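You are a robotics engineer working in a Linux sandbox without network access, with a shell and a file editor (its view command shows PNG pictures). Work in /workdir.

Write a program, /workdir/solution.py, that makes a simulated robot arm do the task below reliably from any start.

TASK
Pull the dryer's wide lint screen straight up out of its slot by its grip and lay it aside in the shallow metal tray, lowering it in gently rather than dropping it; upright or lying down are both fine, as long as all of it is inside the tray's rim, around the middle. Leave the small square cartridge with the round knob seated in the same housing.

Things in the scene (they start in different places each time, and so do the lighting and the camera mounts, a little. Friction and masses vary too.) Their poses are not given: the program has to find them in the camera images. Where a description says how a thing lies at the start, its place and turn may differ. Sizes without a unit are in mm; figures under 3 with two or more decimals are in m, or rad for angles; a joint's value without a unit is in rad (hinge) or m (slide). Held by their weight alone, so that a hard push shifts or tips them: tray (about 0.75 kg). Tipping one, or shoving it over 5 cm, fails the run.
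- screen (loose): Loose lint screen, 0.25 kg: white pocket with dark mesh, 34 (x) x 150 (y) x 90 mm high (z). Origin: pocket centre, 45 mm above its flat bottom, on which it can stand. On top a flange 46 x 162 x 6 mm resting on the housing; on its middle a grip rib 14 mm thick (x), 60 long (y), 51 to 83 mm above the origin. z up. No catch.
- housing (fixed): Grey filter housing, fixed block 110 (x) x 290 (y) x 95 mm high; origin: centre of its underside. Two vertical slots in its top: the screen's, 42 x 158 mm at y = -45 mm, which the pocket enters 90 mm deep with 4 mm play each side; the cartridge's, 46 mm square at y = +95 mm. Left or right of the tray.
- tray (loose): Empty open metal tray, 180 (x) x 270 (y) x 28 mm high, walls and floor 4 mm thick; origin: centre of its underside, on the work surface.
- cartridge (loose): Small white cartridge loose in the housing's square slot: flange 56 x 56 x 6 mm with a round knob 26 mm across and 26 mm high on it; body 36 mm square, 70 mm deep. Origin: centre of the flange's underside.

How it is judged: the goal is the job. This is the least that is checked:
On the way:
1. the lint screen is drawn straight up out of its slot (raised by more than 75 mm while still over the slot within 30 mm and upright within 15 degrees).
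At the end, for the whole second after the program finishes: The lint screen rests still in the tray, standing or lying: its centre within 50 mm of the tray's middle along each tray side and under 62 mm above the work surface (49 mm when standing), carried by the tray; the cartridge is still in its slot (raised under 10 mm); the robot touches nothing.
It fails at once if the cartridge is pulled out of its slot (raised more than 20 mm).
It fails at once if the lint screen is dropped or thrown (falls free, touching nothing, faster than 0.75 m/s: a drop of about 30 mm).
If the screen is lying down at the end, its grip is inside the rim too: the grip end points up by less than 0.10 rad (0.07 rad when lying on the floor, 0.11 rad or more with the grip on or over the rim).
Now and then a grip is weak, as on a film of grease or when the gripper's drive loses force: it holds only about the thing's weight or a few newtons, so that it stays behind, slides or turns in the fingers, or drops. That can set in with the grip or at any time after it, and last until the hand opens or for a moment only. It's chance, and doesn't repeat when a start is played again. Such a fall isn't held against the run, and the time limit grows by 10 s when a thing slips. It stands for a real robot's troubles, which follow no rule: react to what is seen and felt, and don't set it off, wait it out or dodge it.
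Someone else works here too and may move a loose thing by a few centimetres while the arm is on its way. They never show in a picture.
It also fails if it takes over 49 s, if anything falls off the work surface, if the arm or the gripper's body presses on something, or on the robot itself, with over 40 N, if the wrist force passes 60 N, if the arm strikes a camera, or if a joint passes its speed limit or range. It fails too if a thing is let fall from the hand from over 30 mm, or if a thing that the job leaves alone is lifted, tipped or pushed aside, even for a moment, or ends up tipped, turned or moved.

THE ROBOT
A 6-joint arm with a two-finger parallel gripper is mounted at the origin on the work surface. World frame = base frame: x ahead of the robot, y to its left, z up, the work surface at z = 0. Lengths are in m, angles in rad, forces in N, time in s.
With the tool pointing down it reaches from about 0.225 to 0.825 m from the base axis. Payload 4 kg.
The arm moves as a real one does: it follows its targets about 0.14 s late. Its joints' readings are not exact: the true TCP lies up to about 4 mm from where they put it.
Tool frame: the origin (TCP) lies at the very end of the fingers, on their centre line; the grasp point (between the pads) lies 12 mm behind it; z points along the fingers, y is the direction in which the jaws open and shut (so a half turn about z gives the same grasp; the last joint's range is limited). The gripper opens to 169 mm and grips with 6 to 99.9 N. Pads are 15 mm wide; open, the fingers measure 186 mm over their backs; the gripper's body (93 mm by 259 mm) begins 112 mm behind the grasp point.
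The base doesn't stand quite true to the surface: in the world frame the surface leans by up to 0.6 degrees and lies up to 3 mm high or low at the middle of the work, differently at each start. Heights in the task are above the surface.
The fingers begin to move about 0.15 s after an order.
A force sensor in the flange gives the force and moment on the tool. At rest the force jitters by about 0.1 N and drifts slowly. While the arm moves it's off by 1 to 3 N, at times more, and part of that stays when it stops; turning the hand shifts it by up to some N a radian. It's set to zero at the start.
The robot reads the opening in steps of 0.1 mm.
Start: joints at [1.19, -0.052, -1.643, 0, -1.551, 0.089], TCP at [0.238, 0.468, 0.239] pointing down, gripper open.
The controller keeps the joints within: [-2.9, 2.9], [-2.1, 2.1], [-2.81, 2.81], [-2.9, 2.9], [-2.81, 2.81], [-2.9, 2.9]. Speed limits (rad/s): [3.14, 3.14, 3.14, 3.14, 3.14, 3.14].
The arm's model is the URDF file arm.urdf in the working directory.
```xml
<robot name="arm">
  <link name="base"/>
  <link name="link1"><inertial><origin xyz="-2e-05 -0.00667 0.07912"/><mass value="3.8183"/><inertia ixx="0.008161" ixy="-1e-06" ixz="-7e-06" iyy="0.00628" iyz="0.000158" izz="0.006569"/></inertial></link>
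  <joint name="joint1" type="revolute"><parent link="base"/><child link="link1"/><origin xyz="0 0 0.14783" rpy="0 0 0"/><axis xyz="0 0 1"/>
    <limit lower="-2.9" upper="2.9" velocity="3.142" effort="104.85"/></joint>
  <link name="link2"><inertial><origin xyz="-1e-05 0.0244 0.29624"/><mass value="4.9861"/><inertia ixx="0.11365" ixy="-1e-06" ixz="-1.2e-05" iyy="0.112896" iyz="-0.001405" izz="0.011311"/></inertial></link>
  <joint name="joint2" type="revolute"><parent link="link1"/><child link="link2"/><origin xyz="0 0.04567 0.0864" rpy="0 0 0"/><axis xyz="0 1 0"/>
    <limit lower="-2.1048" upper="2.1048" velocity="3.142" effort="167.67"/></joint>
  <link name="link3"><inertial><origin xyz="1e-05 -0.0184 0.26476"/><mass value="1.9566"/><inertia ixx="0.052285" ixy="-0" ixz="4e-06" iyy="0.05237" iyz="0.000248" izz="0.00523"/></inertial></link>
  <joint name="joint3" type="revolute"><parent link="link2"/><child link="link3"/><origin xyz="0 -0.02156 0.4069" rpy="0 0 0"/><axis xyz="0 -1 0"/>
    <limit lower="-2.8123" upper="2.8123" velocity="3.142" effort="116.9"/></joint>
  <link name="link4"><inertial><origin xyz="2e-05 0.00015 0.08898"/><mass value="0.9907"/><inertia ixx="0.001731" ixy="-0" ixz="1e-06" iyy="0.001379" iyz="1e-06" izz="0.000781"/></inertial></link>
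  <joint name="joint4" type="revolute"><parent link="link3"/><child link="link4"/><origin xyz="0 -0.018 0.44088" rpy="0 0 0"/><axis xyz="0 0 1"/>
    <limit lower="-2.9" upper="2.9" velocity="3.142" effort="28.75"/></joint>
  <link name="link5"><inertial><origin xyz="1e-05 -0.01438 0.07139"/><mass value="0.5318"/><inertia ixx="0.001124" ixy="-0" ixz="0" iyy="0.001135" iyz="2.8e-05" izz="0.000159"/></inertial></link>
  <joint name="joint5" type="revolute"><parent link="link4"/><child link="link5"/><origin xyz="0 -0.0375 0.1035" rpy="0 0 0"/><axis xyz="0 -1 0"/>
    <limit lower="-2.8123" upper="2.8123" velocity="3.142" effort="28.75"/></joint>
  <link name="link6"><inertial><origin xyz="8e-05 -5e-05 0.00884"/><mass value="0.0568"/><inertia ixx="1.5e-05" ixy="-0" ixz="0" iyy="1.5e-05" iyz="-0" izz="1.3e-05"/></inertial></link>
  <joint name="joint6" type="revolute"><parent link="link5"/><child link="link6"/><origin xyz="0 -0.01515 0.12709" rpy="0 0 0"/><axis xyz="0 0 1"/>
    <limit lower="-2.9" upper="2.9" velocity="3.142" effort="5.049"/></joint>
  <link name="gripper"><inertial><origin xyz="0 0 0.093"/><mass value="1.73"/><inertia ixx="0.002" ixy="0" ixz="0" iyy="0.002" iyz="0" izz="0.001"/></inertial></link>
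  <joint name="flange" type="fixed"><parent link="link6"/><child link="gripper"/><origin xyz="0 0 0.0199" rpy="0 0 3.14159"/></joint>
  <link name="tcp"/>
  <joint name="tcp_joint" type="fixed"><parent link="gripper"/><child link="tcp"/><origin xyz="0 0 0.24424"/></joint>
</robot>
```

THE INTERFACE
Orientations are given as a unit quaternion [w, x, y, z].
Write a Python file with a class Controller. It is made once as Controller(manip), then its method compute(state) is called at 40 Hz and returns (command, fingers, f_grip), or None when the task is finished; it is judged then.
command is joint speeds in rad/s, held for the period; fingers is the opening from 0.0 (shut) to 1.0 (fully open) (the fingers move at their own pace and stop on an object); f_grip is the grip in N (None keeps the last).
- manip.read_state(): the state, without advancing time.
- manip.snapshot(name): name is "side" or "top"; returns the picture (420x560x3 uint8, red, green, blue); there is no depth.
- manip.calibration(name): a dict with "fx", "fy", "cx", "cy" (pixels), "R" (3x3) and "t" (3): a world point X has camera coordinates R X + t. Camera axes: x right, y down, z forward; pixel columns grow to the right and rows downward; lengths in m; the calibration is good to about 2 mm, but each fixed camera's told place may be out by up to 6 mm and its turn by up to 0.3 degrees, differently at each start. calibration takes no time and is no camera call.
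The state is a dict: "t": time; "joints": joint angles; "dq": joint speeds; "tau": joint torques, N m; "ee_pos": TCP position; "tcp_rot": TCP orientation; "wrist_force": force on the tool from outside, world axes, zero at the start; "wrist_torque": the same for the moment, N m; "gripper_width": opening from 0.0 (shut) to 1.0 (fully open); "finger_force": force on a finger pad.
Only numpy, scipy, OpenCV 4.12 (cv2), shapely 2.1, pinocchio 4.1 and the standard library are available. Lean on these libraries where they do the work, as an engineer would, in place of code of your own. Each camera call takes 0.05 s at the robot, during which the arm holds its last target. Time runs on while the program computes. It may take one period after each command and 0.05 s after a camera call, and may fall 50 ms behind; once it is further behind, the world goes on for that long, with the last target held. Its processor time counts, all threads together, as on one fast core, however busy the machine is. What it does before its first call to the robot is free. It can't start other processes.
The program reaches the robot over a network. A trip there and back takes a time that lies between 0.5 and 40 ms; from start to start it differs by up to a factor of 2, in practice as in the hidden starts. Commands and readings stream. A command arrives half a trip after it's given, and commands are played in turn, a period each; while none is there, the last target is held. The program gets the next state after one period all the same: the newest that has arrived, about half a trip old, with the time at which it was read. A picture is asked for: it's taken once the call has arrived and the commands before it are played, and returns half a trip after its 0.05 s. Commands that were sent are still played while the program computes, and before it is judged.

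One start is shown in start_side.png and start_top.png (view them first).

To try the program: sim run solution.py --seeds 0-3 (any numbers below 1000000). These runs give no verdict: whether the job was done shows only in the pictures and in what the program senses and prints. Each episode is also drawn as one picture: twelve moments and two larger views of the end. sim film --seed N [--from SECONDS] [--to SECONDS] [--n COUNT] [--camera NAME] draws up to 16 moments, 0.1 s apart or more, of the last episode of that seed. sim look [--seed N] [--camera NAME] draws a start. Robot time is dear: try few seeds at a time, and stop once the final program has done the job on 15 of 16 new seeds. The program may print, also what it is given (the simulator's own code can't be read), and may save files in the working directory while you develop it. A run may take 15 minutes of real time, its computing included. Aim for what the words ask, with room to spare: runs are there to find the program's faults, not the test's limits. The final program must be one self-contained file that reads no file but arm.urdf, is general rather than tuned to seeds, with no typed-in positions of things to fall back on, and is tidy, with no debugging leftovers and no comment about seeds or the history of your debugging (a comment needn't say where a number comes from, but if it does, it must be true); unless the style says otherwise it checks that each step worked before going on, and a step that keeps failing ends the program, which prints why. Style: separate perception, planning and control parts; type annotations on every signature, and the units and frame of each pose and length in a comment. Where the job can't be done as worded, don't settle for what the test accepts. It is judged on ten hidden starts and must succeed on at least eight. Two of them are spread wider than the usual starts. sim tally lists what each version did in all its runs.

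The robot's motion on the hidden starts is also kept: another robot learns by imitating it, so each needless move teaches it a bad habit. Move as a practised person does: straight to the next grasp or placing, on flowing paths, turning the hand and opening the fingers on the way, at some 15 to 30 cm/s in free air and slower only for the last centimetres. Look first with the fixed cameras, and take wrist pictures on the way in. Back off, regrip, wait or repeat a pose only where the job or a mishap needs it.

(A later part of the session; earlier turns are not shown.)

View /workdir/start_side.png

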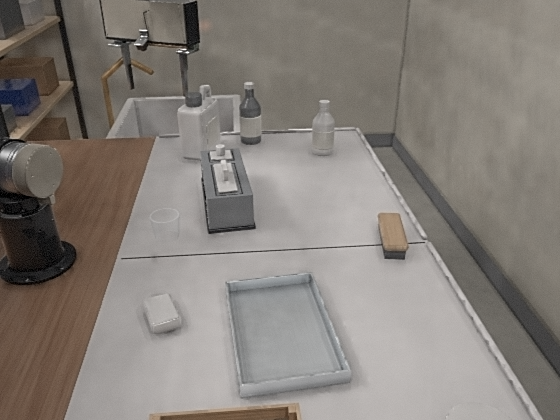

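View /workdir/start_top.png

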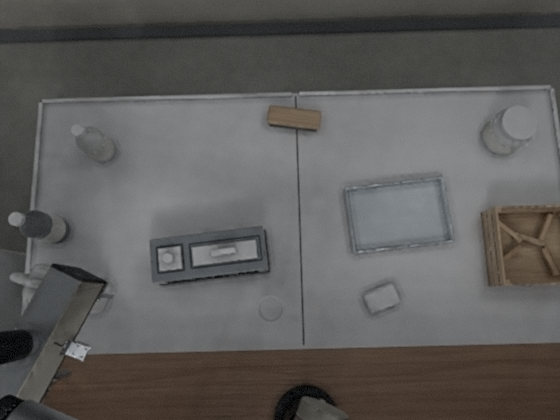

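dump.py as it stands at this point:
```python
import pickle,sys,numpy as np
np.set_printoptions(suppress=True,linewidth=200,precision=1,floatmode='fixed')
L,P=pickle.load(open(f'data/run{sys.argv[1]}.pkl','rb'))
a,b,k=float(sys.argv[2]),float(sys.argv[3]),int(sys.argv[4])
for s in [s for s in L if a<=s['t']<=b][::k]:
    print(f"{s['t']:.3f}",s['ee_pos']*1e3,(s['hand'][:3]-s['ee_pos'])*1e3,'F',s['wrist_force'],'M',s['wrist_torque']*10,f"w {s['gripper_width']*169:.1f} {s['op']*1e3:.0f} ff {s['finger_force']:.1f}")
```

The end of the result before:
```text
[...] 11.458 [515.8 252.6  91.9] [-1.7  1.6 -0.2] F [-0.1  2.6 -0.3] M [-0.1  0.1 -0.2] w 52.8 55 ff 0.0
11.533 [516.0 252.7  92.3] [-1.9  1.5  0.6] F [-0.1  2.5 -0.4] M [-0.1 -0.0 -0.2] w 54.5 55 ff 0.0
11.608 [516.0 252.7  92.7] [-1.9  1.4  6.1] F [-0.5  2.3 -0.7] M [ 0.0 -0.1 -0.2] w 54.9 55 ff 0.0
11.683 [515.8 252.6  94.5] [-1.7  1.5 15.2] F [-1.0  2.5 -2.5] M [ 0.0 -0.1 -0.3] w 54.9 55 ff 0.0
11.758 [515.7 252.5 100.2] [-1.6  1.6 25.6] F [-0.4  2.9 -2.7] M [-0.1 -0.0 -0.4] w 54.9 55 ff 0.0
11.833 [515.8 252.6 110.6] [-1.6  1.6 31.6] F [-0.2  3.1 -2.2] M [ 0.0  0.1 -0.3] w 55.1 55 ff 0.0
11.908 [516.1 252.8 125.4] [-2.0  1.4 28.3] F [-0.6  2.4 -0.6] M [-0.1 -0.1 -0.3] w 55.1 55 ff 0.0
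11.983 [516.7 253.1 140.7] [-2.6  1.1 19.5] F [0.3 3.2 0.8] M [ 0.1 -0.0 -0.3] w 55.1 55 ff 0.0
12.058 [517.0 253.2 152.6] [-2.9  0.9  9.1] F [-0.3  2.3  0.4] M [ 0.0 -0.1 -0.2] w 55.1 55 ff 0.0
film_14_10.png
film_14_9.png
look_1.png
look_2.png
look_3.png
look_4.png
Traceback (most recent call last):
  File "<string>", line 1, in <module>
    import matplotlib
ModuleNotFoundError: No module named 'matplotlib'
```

View /workdir/pics/film_14_9.png

View /workdir/pics/film_14_10.png

```bash
cd /workdir; sim tally; python dump.py 10 3.2 5.4 2;  python dump.py 10 7.8 10.5 2; sim film --seed 9 --from 4.3 --to 6 --n 12 --camera side
```

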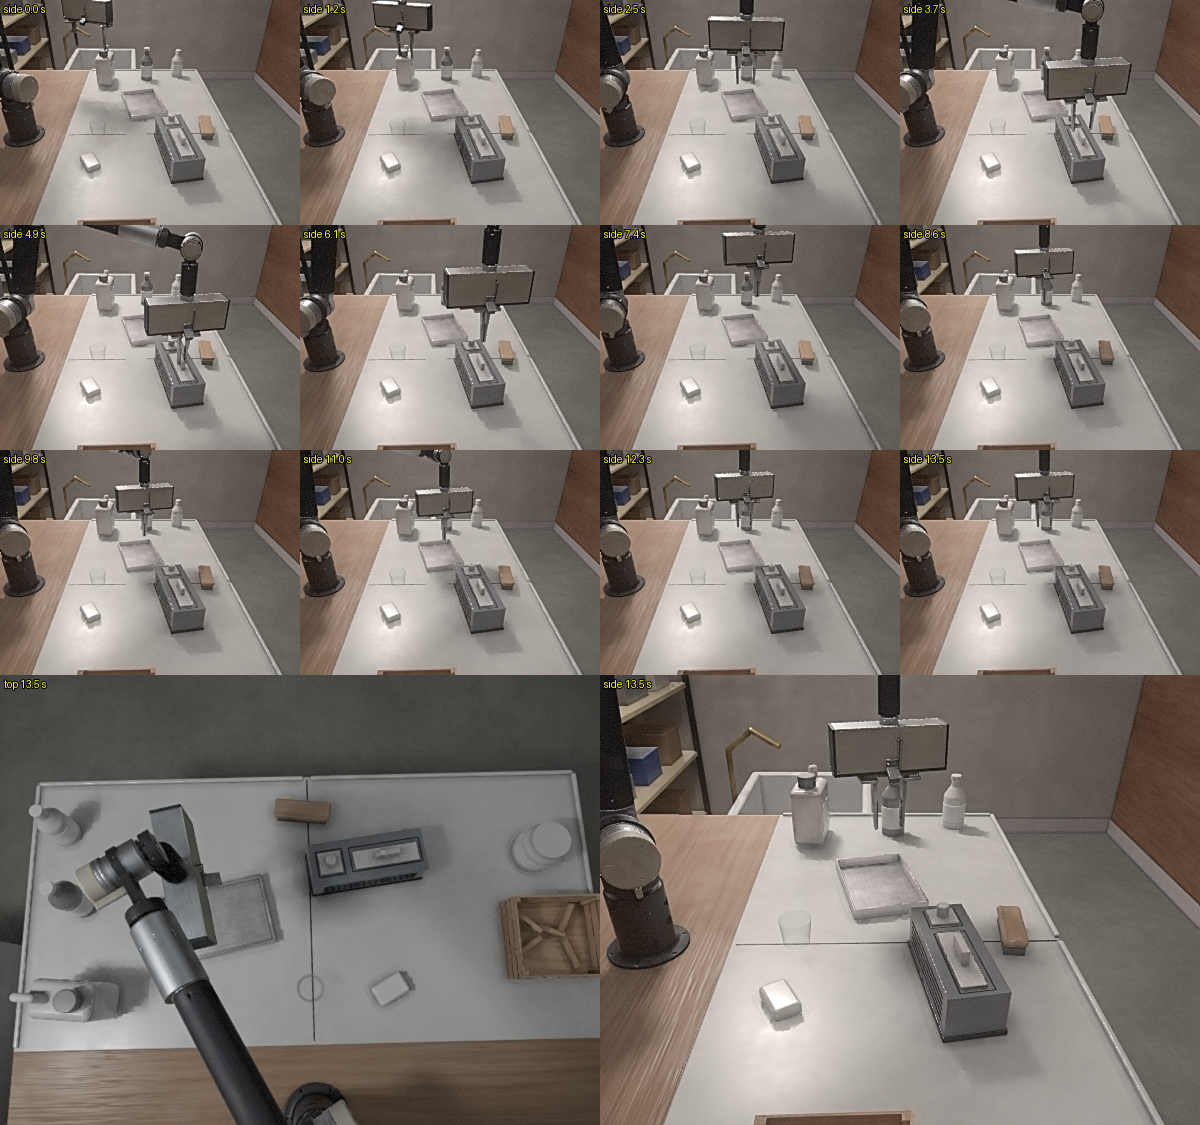

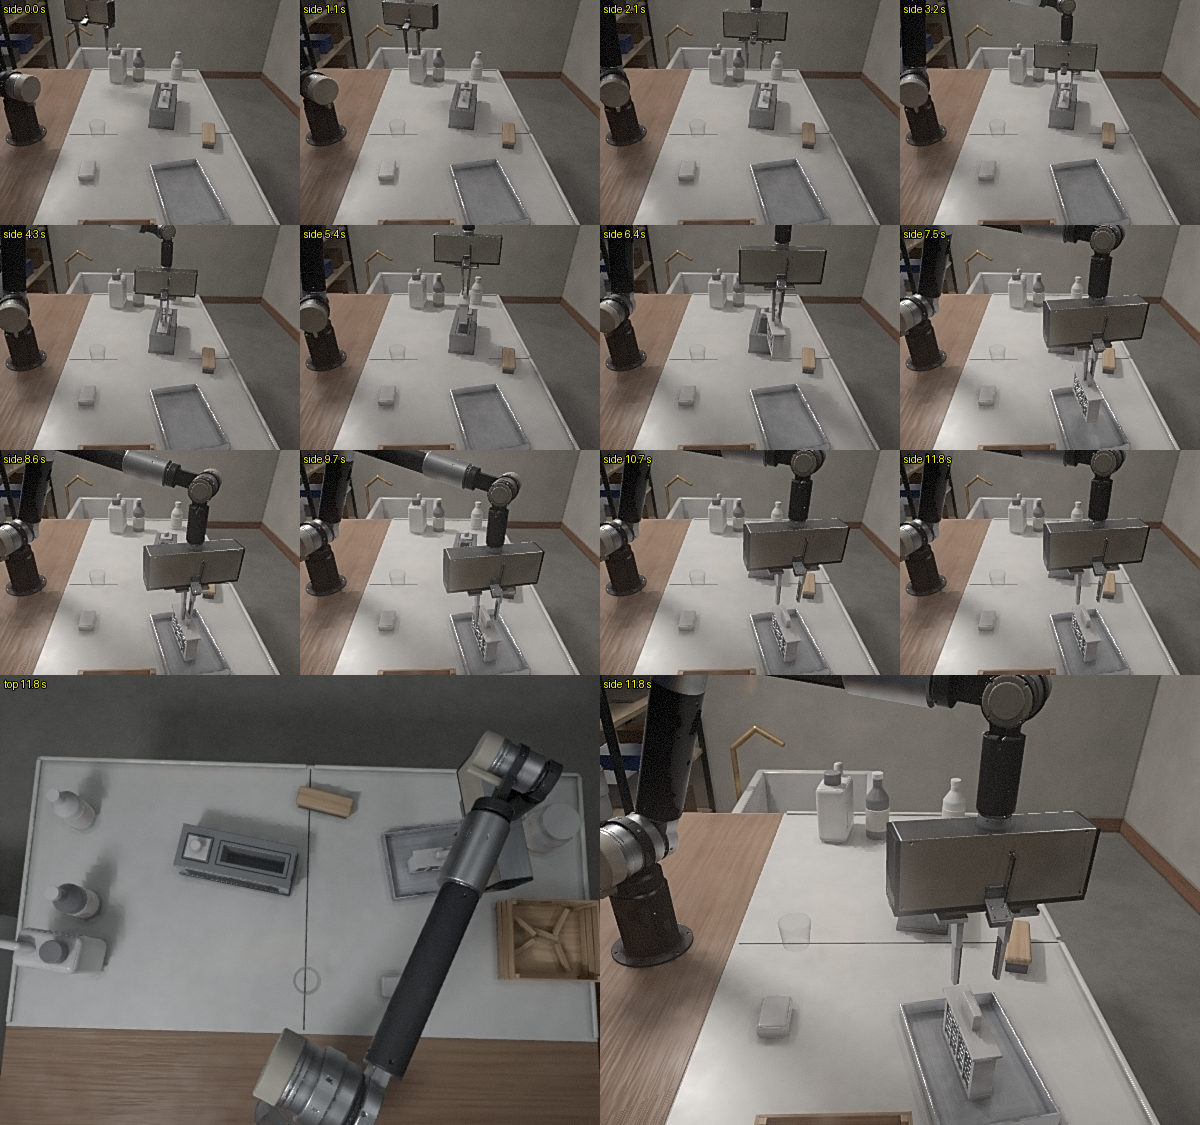

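```text
version 1, grab.py: 12 runs, on seeds 0-11; peak wrist force 0 N, highest fall 0 mm, largest shift of a thing to be left alone 0 mm
version 2, dev.py: 2 runs, on seeds 9-10; peak wrist force 7 N, highest fall 0 mm, largest shift of a thing to be left alone 0 mm
The program as it stands hasn't run.
3.217 [595.0 140.7 114.2] [ 0.3  1.6 -4.2] F [-0.2 -1.3  0.0] M [ 0.1 -0.1 -0.2] w 55.1 55 ff 0.0
3.383 [595.1 140.7 110.7] [ 0.2  1.6 -0.7] F [-0.3 -0.3  0.6] M [ 0.2 -0.3 -0.3] w 55.1 0 ff 0.0
3.433 [595.2 140.6 110.5] [ 0.1  1.7 -0.5] F [-0.4 -0.7  0.6] M [-0.1 -0.3 -0.3] w 55.1 0 ff 0.0
3.483 [595.2 140.5 110.4] [ 0.0  1.8 -0.4] F [-0.1 -0.7  0.4] M [ 0.1 -0.1 -0.1] w 55.1 0 ff 0.0
3.533 [595.3 140.4 110.4] [-0.0  1.9 -0.4] F [-0.1 -0.5  0.4] M [ 0.1 -0.0 -0.1] w 54.1 0 ff 0.0
3.583 [595.3 140.3 110.4] [-0.1  2.0 -0.4] F [-0.0 -0.7  0.1] M [ 0.2 -0.0 -0.1] w 46.4 0 ff 0.0
3.633 [595.3 140.2 110.3] [-0.1  2.1 -0.3] F [ 0.2 -0.6  0.3] M [ 0.1 -0.1 -0.2] w 35.5 0 ff 0.0
3.683 [595.5 140.1 110.3] [-0.2  2.2 -0.3] F [-2.2 -1.2  3.9] M [-1.9 -4.8 -0.3] w 23.6 0 ff 2.5
3.733 [597.2 139.8 110.5] [-1.9  2.5 -0.5] F [0.2 0.2 1.8] M [ 4.9  2.0 -0.9] w 13.9 0 ff 11.6
3.783 [597.2 139.8 110.5] [-1.8  2.5 -0.5] F [ 0.4 -2.5  2.9] M [-4.0 -1.2 -0.4] w 13.9 0 ff 12.0
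3.833 [597.2 139.7 110.5] [-1.9  2.6 -0.5] F [ 0.3 -0.8  3.0] M [ 2.0  0.5 -0.5] w 13.9 0 ff 12.0
3.883 [597.2 139.7 110.5] [-1.9  2.6 -0.5] F [ 0.1 -1.1  3.3] M [ 1.0  0.2 -0.3] w 13.9 0 ff 12.0
3.933 [597.2 139.7 110.5] [-1.9  2.6 -0.5] F [ 0.7 -1.4  3.3] M [-0.5 -0.1 -0.3] w 13.9 0 ff 12.0
3.983 [597.2 139.7 110.5] [-1.9  2.6 -0.5] F [ 0.7 -1.2  3.4] M [ 0.1  0.0 -0.4] w 13.9 0 ff 12.0
4.033 [597.2 139.7 110.5] [-1.9  2.6 -0.5] F [ 0.4 -1.1  3.2] M [ 0.4  0.2 -0.3] w 13.9 0 ff 12.0
4.083 [597.2 139.7 110.5] [-1.9  2.6 -0.5] F [ 0.2 -1.3  3.2] M [ 0.2  0.0 -0.4] w 13.9 0 ff 12.0
4.133 [597.2 139.7 110.5] [-1.9  2.6 -0.5] F [ 0.5 -1.1  3.1] M [ 0.3  0.1 -0.2] w 13.9 0 ff 12.0
4.183 [597.2 139.7 110.5] [-1.9  2.6 -0.5] F [ 0.3 -1.3  3.3] M [ 0.3  0.1 -0.3] w 13.9 0 ff 12.0
4.233 [597.2 139.7 110.5] [-1.9  2.6 -0.5] F [ 0.3 -1.2  3.2] M [ 0.2  0.2 -0.2] w 13.9 0 ff 12.0
4.283 [597.2 139.7 110.5] [-1.9  2.6  0.6] F [ 0.4 -1.2  3.2] M [ 0.2  0.1 -0.4] w 13.9 0 ff 20.0
4.333 [597.2 139.7 110.5] [-1.9  2.6  4.0] F [ 0.3 -1.0  3.2] M [ 0.2  0.0 -0.4] w 13.9 0 ff 20.0
4.383 [597.2 139.7 110.5] [-1.8  2.6  9.6] F [ 2.1 -0.8  2.8] M [ 1.6 -4.5 -0.4] w 13.9 0 ff 20.0
4.433 [596.3 139.6 110.6] [-0.9  2.8 16.9] F [ 1.6 -0.9 -2.7] M [ 1.3 -3.0 -0.3] w 13.9 0 ff 20.0
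4.483 [594.5 139.0 111.6] [ 0.8  3.3 23.4] F [ 3.9 -0.8 -4.6] M [ 0.2 -9.8 -0.1] w 13.9 0 ff 20.0
4.533 [594.5 138.4 115.5] [ 0.9  3.9 27.0] F [ 2.4 -1.3 -7.1] M [ 0.2 -9.6 -0.2] w 13.9 0 ff 20.0
4.583 [594.4 137.5 122.0] [ 0.9  4.8 27.9] F [ 1.4 -1.5 -4.8] M [-0.1 -5.2 -0.3] w 13.9 0 ff 20.0
4.633 [594.4 136.9 129.9] [ 1.0  5.4 27.6] F [ 0.1 -2.9 -4.2] M [-2.9 -3.6 -0.4] w 13.9 0 ff 20.0
4.683 [594.6 137.6 138.1] [ 0.7  4.7 26.9] F [-0.3 -1.5 -3.7] M [ 0.2 -1.4 -0.4] w 13.9 0 ff 20.0
4.733 [594.7 138.3 146.4] [ 0.6  4.0 26.1] F [-0.3 -1.5 -3.4] M [ 0.4 -0.4 -0.4] w 13.9 0 ff 20.0
4.783 [594.9 139.0 154.6] [ 0.5  3.3 25.4] F [-0.9 -1.0 -3.7] M [ 0.3 -0.4 -0.5] w 13.9 0 ff 20.0
4.833 [595.0 139.8 162.6] [ 0.3  2.5 24.9] F [ 0.5 -0.5 -2.1] M [ 0.4 -0.9 -0.4] w 13.9 0 ff 20.0
4.883 [595.2 140.0 170.5] [ 0.2  2.3 24.5] F [-0.7 -0.6 -3.1] M [ 0.1 -0.5 -0.5] w 13.9 0 ff 20.0
4.933 [595.2 140.0 178.2] [ 0.1  2.3 24.4] F [-0.1 -0.4 -2.5] M [ 0.3 -0.3 -0.5] w 13.9 0 ff 20.0
4.983 [595.2 140.0 185.9] [ 0.1  2.3 26.2] F [-0.8 -0.6 -3.2] M [ 0.4 -0.3 -0.4] w 13.9 0 ff 20.0
5.033 [595.2 140.0 193.6] [ 0.1  2.3 29.5] F [-1.1 -2.1 -3.3] M [ 0.2 -0.3 -0.5] w 13.9 0 ff 20.0
5.083 [595.2 140.0 201.8] [ 0.2  1.7 30.7] F [ 0.1 -1.2 -4.2] M [ 0.1 -0.8 -0.4] w 13.9 0 ff 20.0
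5.133 [595.0 140.0 211.0] [ 0.5 -0.3 29.3] F [-1.0 -1.5 -3.5] M [ 0.3  0.2 -0.4] w 13.9 0 ff 20.0
5.183 [595.0 140.0 220.7] [ 0.8 -4.1 25.7] F [-1.1 -0.3 -3.3] M [ 0.6  0.3 -0.4] w 13.9 0 ff 20.0
5.233 [595.1 139.6 229.9] [ 1.0 -9.1 21.0] F [-0.8 -0.3 -1.9] M [ 1.8  0.3 -0.3] w 13.9 0 ff 20.0
5.283 [595.5 138.0 237.9] [  1.0 -14.5  15.9] F [-0.5  0.1 -1.3] M [ 2.1 -0.7 -0.4] w 13.9 0 ff 20.0
5.333 [595.8 134.6 244.4] [  1.2 -19.7  10.6] F [ 0.3  0.1 -1.2] M [ 1.9  0.2 -0.2] w 13.9 0 ff 20.0
5.383 [596.1 129.5 249.2] [  1.6 -24.9   5.8] F [ 0.2  0.4 -1.9] M [ 2.0  0.3 -0.2] w 13.9 0 ff 20.0
7.800 [ 623.8 -343.4  155.5] [ 2.3  2.7 -8.5] F [ 0.3 -1.8 -2.0] M [ 0.4  0.1 -0.5] w 13.9 0 ff 20.0
7.850 [ 624.1 -343.5  154.1] [  2.0   2.8 -10.1] F [ 0.0 -2.1 -1.6] M [ 0.3 -0.0 -0.6] w 13.9 0 ff 20.0
7.900 [ 624.2 -343.5  151.7] [  1.9   2.8 -10.6] F [-0.3 -2.0 -2.0] M [ 0.3 -0.3 -0.7] w 13.9 0 ff 20.0
7.950 [ 624.2 -343.3  148.7] [  1.9   2.6 -10.7] F [-0.3 -2.0 -1.9] M [ 0.5 -0.2 -0.4] w 13.9 0 ff 20.0
8.000 [ 624.1 -343.1  145.5] [  1.9   2.4 -10.5] F [-0.5 -2.6 -2.3] M [ 0.5 -0.0 -0.7] w 13.9 0 ff 20.0
8.050 [ 624.2 -343.0  142.3] [  1.9   2.3 -10.3] F [-0.2 -2.3 -1.9] M [ 0.3 -0.3 -0.6] w 13.9 0 ff 20.0
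8.100 [ 624.2 -342.8  139.1] [  1.9   2.1 -10.1] F [-0.3 -1.5 -2.4] M [ 0.5  0.1 -0.6] w 13.9 0 ff 20.0
8.150 [ 624.2 -342.7  136.0] [  1.8   2.0 -10.0] F [ 0.3 -0.9 -2.0] M [ 0.2 -0.3 -0.5] w 13.9 0 ff 20.0
8.200 [ 624.3 -342.7  132.9] [ 1.8  1.9 -9.9] F [-0.2 -1.8 -2.1] M [ 0.6  0.1 -0.5] w 13.9 0 ff 20.0
8.250 [ 624.3 -342.6  129.8] [ 1.7  1.9 -9.8] F [-0.6 -1.8 -1.8] M [ 0.2 -0.3 -0.5] w 13.9 0 ff 20.0
8.300 [ 624.4 -342.5  126.8] [ 1.7  1.8 -8.8] F [ 0.2 -2.1 -1.3] M [ 0.4 -0.3 -0.6] w 13.9 0 ff 20.0
8.350 [ 624.4 -342.5  123.8] [ 1.6  1.8 -6.8] F [-0.2 -2.3 -2.1] M [ 0.2 -0.1 -0.6] w 13.9 0 ff 20.0
8.400 [ 624.4 -342.4  121.1] [ 1.7  1.7 -5.1] F [-0.3 -1.7 -2.9] M [ 0.3 -0.1 -0.6] w 13.9 0 ff 20.0
8.450 [ 624.3 -342.4  119.1] [ 1.8  1.7 -4.0] F [-0.1 -1.8 -3.1] M [ 0.4  0.1 -0.6] w 13.9 0 ff 20.0
8.500 [ 624.3 -342.4  117.6] [ 1.7  1.7 -3.6] F [-0.2 -2.3 -2.7] M [ 0.3 -0.0 -0.7] w 13.9 0 ff 20.0
8.550 [ 624.4 -342.5  116.5] [ 1.6  1.8 -3.5] F [-0.2 -2.1 -2.3] M [ 0.3 -0.2 -0.8] w 13.9 0 ff 20.0
8.600 [ 624.5 -342.5  115.5] [ 1.6  1.8 -3.5] F [-0.3 -2.0 -1.4] M [ 0.3 -0.4 -0.7] w 13.9 0 ff 20.0
8.650 [ 624.5 -342.5  114.6] [ 1.5  1.8 -3.5] F [-0.4 -2.2 -1.3] M [ 0.2 -0.3 -0.8] w 13.9 0 ff 20.0
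8.700 [ 624.6 -342.5  113.6] [ 1.5  1.8 -3.6] F [-0.5 -2.0 -2.1] M [ 0.4 -0.2 -0.7] w 13.9 0 ff 20.0
8.750 [ 624.6 -342.5  112.6] [ 1.5  1.8 -3.6] F [-0.3 -1.9 -2.2] M [ 0.2 -0.1 -0.7] w 13.9 0 ff 20.0
8.800 [ 624.5 -342.5  111.6] [ 1.5  1.8 -3.5] F [-0.9 -2.7 -2.7] M [ 0.4 -0.1 -0.9] w 13.9 0 ff 20.0
8.850 [ 624.5 -342.5  110.6] [ 1.5  1.8 -3.5] F [-0.8 -1.9 -2.5] M [ 0.4 -0.2 -0.7] w 13.9 0 ff 20.0
8.900 [ 624.5 -342.5  109.6] [ 1.5  1.8 -3.5] F [-0.6 -2.3 -2.0] M [ 0.5 -0.2 -0.8] w 13.9 0 ff 20.0
8.950 [ 624.5 -342.5  108.5] [ 1.5  1.8 -3.5] F [-0.1 -2.2 -2.3] M [ 0.4 -0.2 -0.6] w 13.9 0 ff 20.0
9.000 [ 624.5 -342.5  107.5] [ 1.5  1.8 -3.5] F [-0.1 -1.9 -2.2] M [ 0.5 -0.0 -0.6] w 13.9 0 ff 20.0
9.050 [ 624.7 -342.6  106.9] [1.3 1.9 0.0] F [ 0.1 -3.4  1.7] M [ 0.1  0.3 -0.6] w 13.9 0 ff 20.0
9.100 [ 624.9 -342.5  106.9] [1.1 1.8 0.0] F [-1.3 -2.9  7.1] M [ 0.1  5.2 -0.9] w 13.9 0 ff 20.0
9.150 [ 624.9 -342.6  106.9] [1.2 1.8 0.1] F [-0.9 -2.1  7.4] M [ 2.1  4.7 -0.8] w 13.9 0 ff 20.0
9.200 [ 624.9 -342.6  106.9] [1.2 1.8 0.1] F [-1.0 -1.9  7.2] M [ 2.9  4.4 -0.8] w 13.9 0 ff 20.0
9.250 [ 624.9 -342.6  106.9] [1.2 1.8 0.1] F [-0.9 -2.2  7.3] M [ 2.4  4.7 -0.8] w 13.9 0 ff 20.0
9.300 [ 624.9 -342.6  106.9] [1.2 1.8 0.1] F [-1.1 -2.3  7.3] M [ 2.2  4.5 -0.8] w 13.9 55 ff 20.0
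9.350 [ 624.9 -342.6  106.9] [1.2 1.8 0.1] F [-1.1 -2.1  7.1] M [ 2.3  4.6 -0.8] w 13.9 55 ff 20.0
9.400 [ 624.9 -342.6  106.9] [1.2 1.9 0.1] F [-0.7 -2.4  7.0] M [ 1.9  4.1 -0.8] w 13.9 55 ff 20.0
9.450 [ 624.9 -342.6  106.9] [1.2 1.8 0.1] F [-0.8 -2.2  6.9] M [ 2.0  4.1 -0.9] w 13.9 55 ff 20.0
9.500 [ 625.0 -342.6  106.5] [1.0 1.9 0.5] F [ 0.5 -2.8 -2.3] M [ 0.8 -0.2 -0.8] w 18.0 55 ff 0.0
9.550 [ 625.1 -342.6  106.7] [1.0 1.9 0.2] F [-0.2 -2.6  0.8] M [ 0.4 -0.0 -0.8] w 27.7 55 ff 0.0
9.600 [ 624.9 -342.5  106.5] [1.1 1.8 0.4] F [ 0.0 -2.3 -1.2] M [ 0.6  0.2 -0.6] w 39.3 55 ff 0.0
9.650 [ 624.8 -342.5  106.6] [1.2 1.8 0.3] F [-0.0 -2.0 -0.0] M [ 0.4 -0.1 -0.7] w 49.3 55 ff 0.0
9.700 [ 624.7 -342.4  106.6] [1.3 1.7 0.3] F [-0.2 -2.0  0.2] M [ 0.5 -0.0 -0.6] w 52.9 55 ff 0.0
9.750 [ 624.6 -342.4  106.6] [1.4 1.7 0.4] F [-0.1 -2.1 -0.1] M [ 0.4 -0.1 -0.7] w 54.4 55 ff 0.0
9.800 [ 624.6 -342.4  106.6] [1.5 1.6 0.8] F [-0.2 -2.4  0.6] M [ 0.3 -0.1 -0.6] w 54.8 55 ff 0.0
9.850 [ 624.5 -342.3  106.5] [1.6 1.6 2.9] F [-0.5 -1.8 -0.1] M [ 0.3 -0.2 -0.7] w 54.9 55 ff 0.0
9.900 [ 624.3 -342.2  106.6] [1.8 1.5 7.4] F [-0.2 -1.9  0.6] M [ 0.2 -0.4 -0.7] w 54.9 55 ff 0.0
9.950 [ 623.8 -342.0  106.6] [ 2.2  1.3 14.1] F [ 0.0 -2.0 -0.6] M [ 0.3 -0.2 -0.6] w 54.9 55 ff 0.0
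10.000 [ 623.1 -341.6  108.0] [ 3.0  0.9 21.7] F [-1.3 -1.7 -1.5] M [ 0.5  0.4 -0.9] w 54.9 55 ff 0.0
10.050 [ 622.8 -341.5  111.3] [ 3.3  0.8 29.7] F [-0.9 -1.8 -2.7] M [ 0.3 -0.1 -0.6] w 54.9 55 ff 0.0
10.100 [ 622.9 -341.5  117.4] [ 3.2  0.8 35.1] F [-0.7 -2.3 -2.4] M [ 0.6  0.0 -0.8] w 55.1 55 ff 0.0
10.150 [ 623.2 -341.7  126.3] [ 2.9  1.0 35.6] F [-0.2 -2.4 -1.8] M [ 0.5  0.4 -0.6] w 55.1 55 ff 0.0
10.200 [ 623.7 -342.0  137.0] [ 2.3  1.3 32.0] F [ 0.0 -1.6 -0.3] M [ 0.3 -0.2 -0.4] w 55.1 55 ff 0.0
10.250 [ 624.3 -342.2  147.7] [ 1.8  1.5 26.1] F [-0.8 -3.0  0.7] M [ 0.5 -0.1 -0.6] w 55.1 55 ff 0.0
10.300 [ 624.7 -342.4  157.2] [ 1.4  1.7 19.0] F [ 0.0 -2.1  1.4] M [ 0.4 -0.1 -0.7] w 55.1 55 ff 0.0
10.350 [ 624.9 -342.5  165.0] [ 1.2  1.8 12.0] F [-0.1 -1.9  0.9] M [ 0.5 -0.1 -0.6] w 55.1 55 ff 0.0
picture: /workdir/pics/part_0_9.png
```

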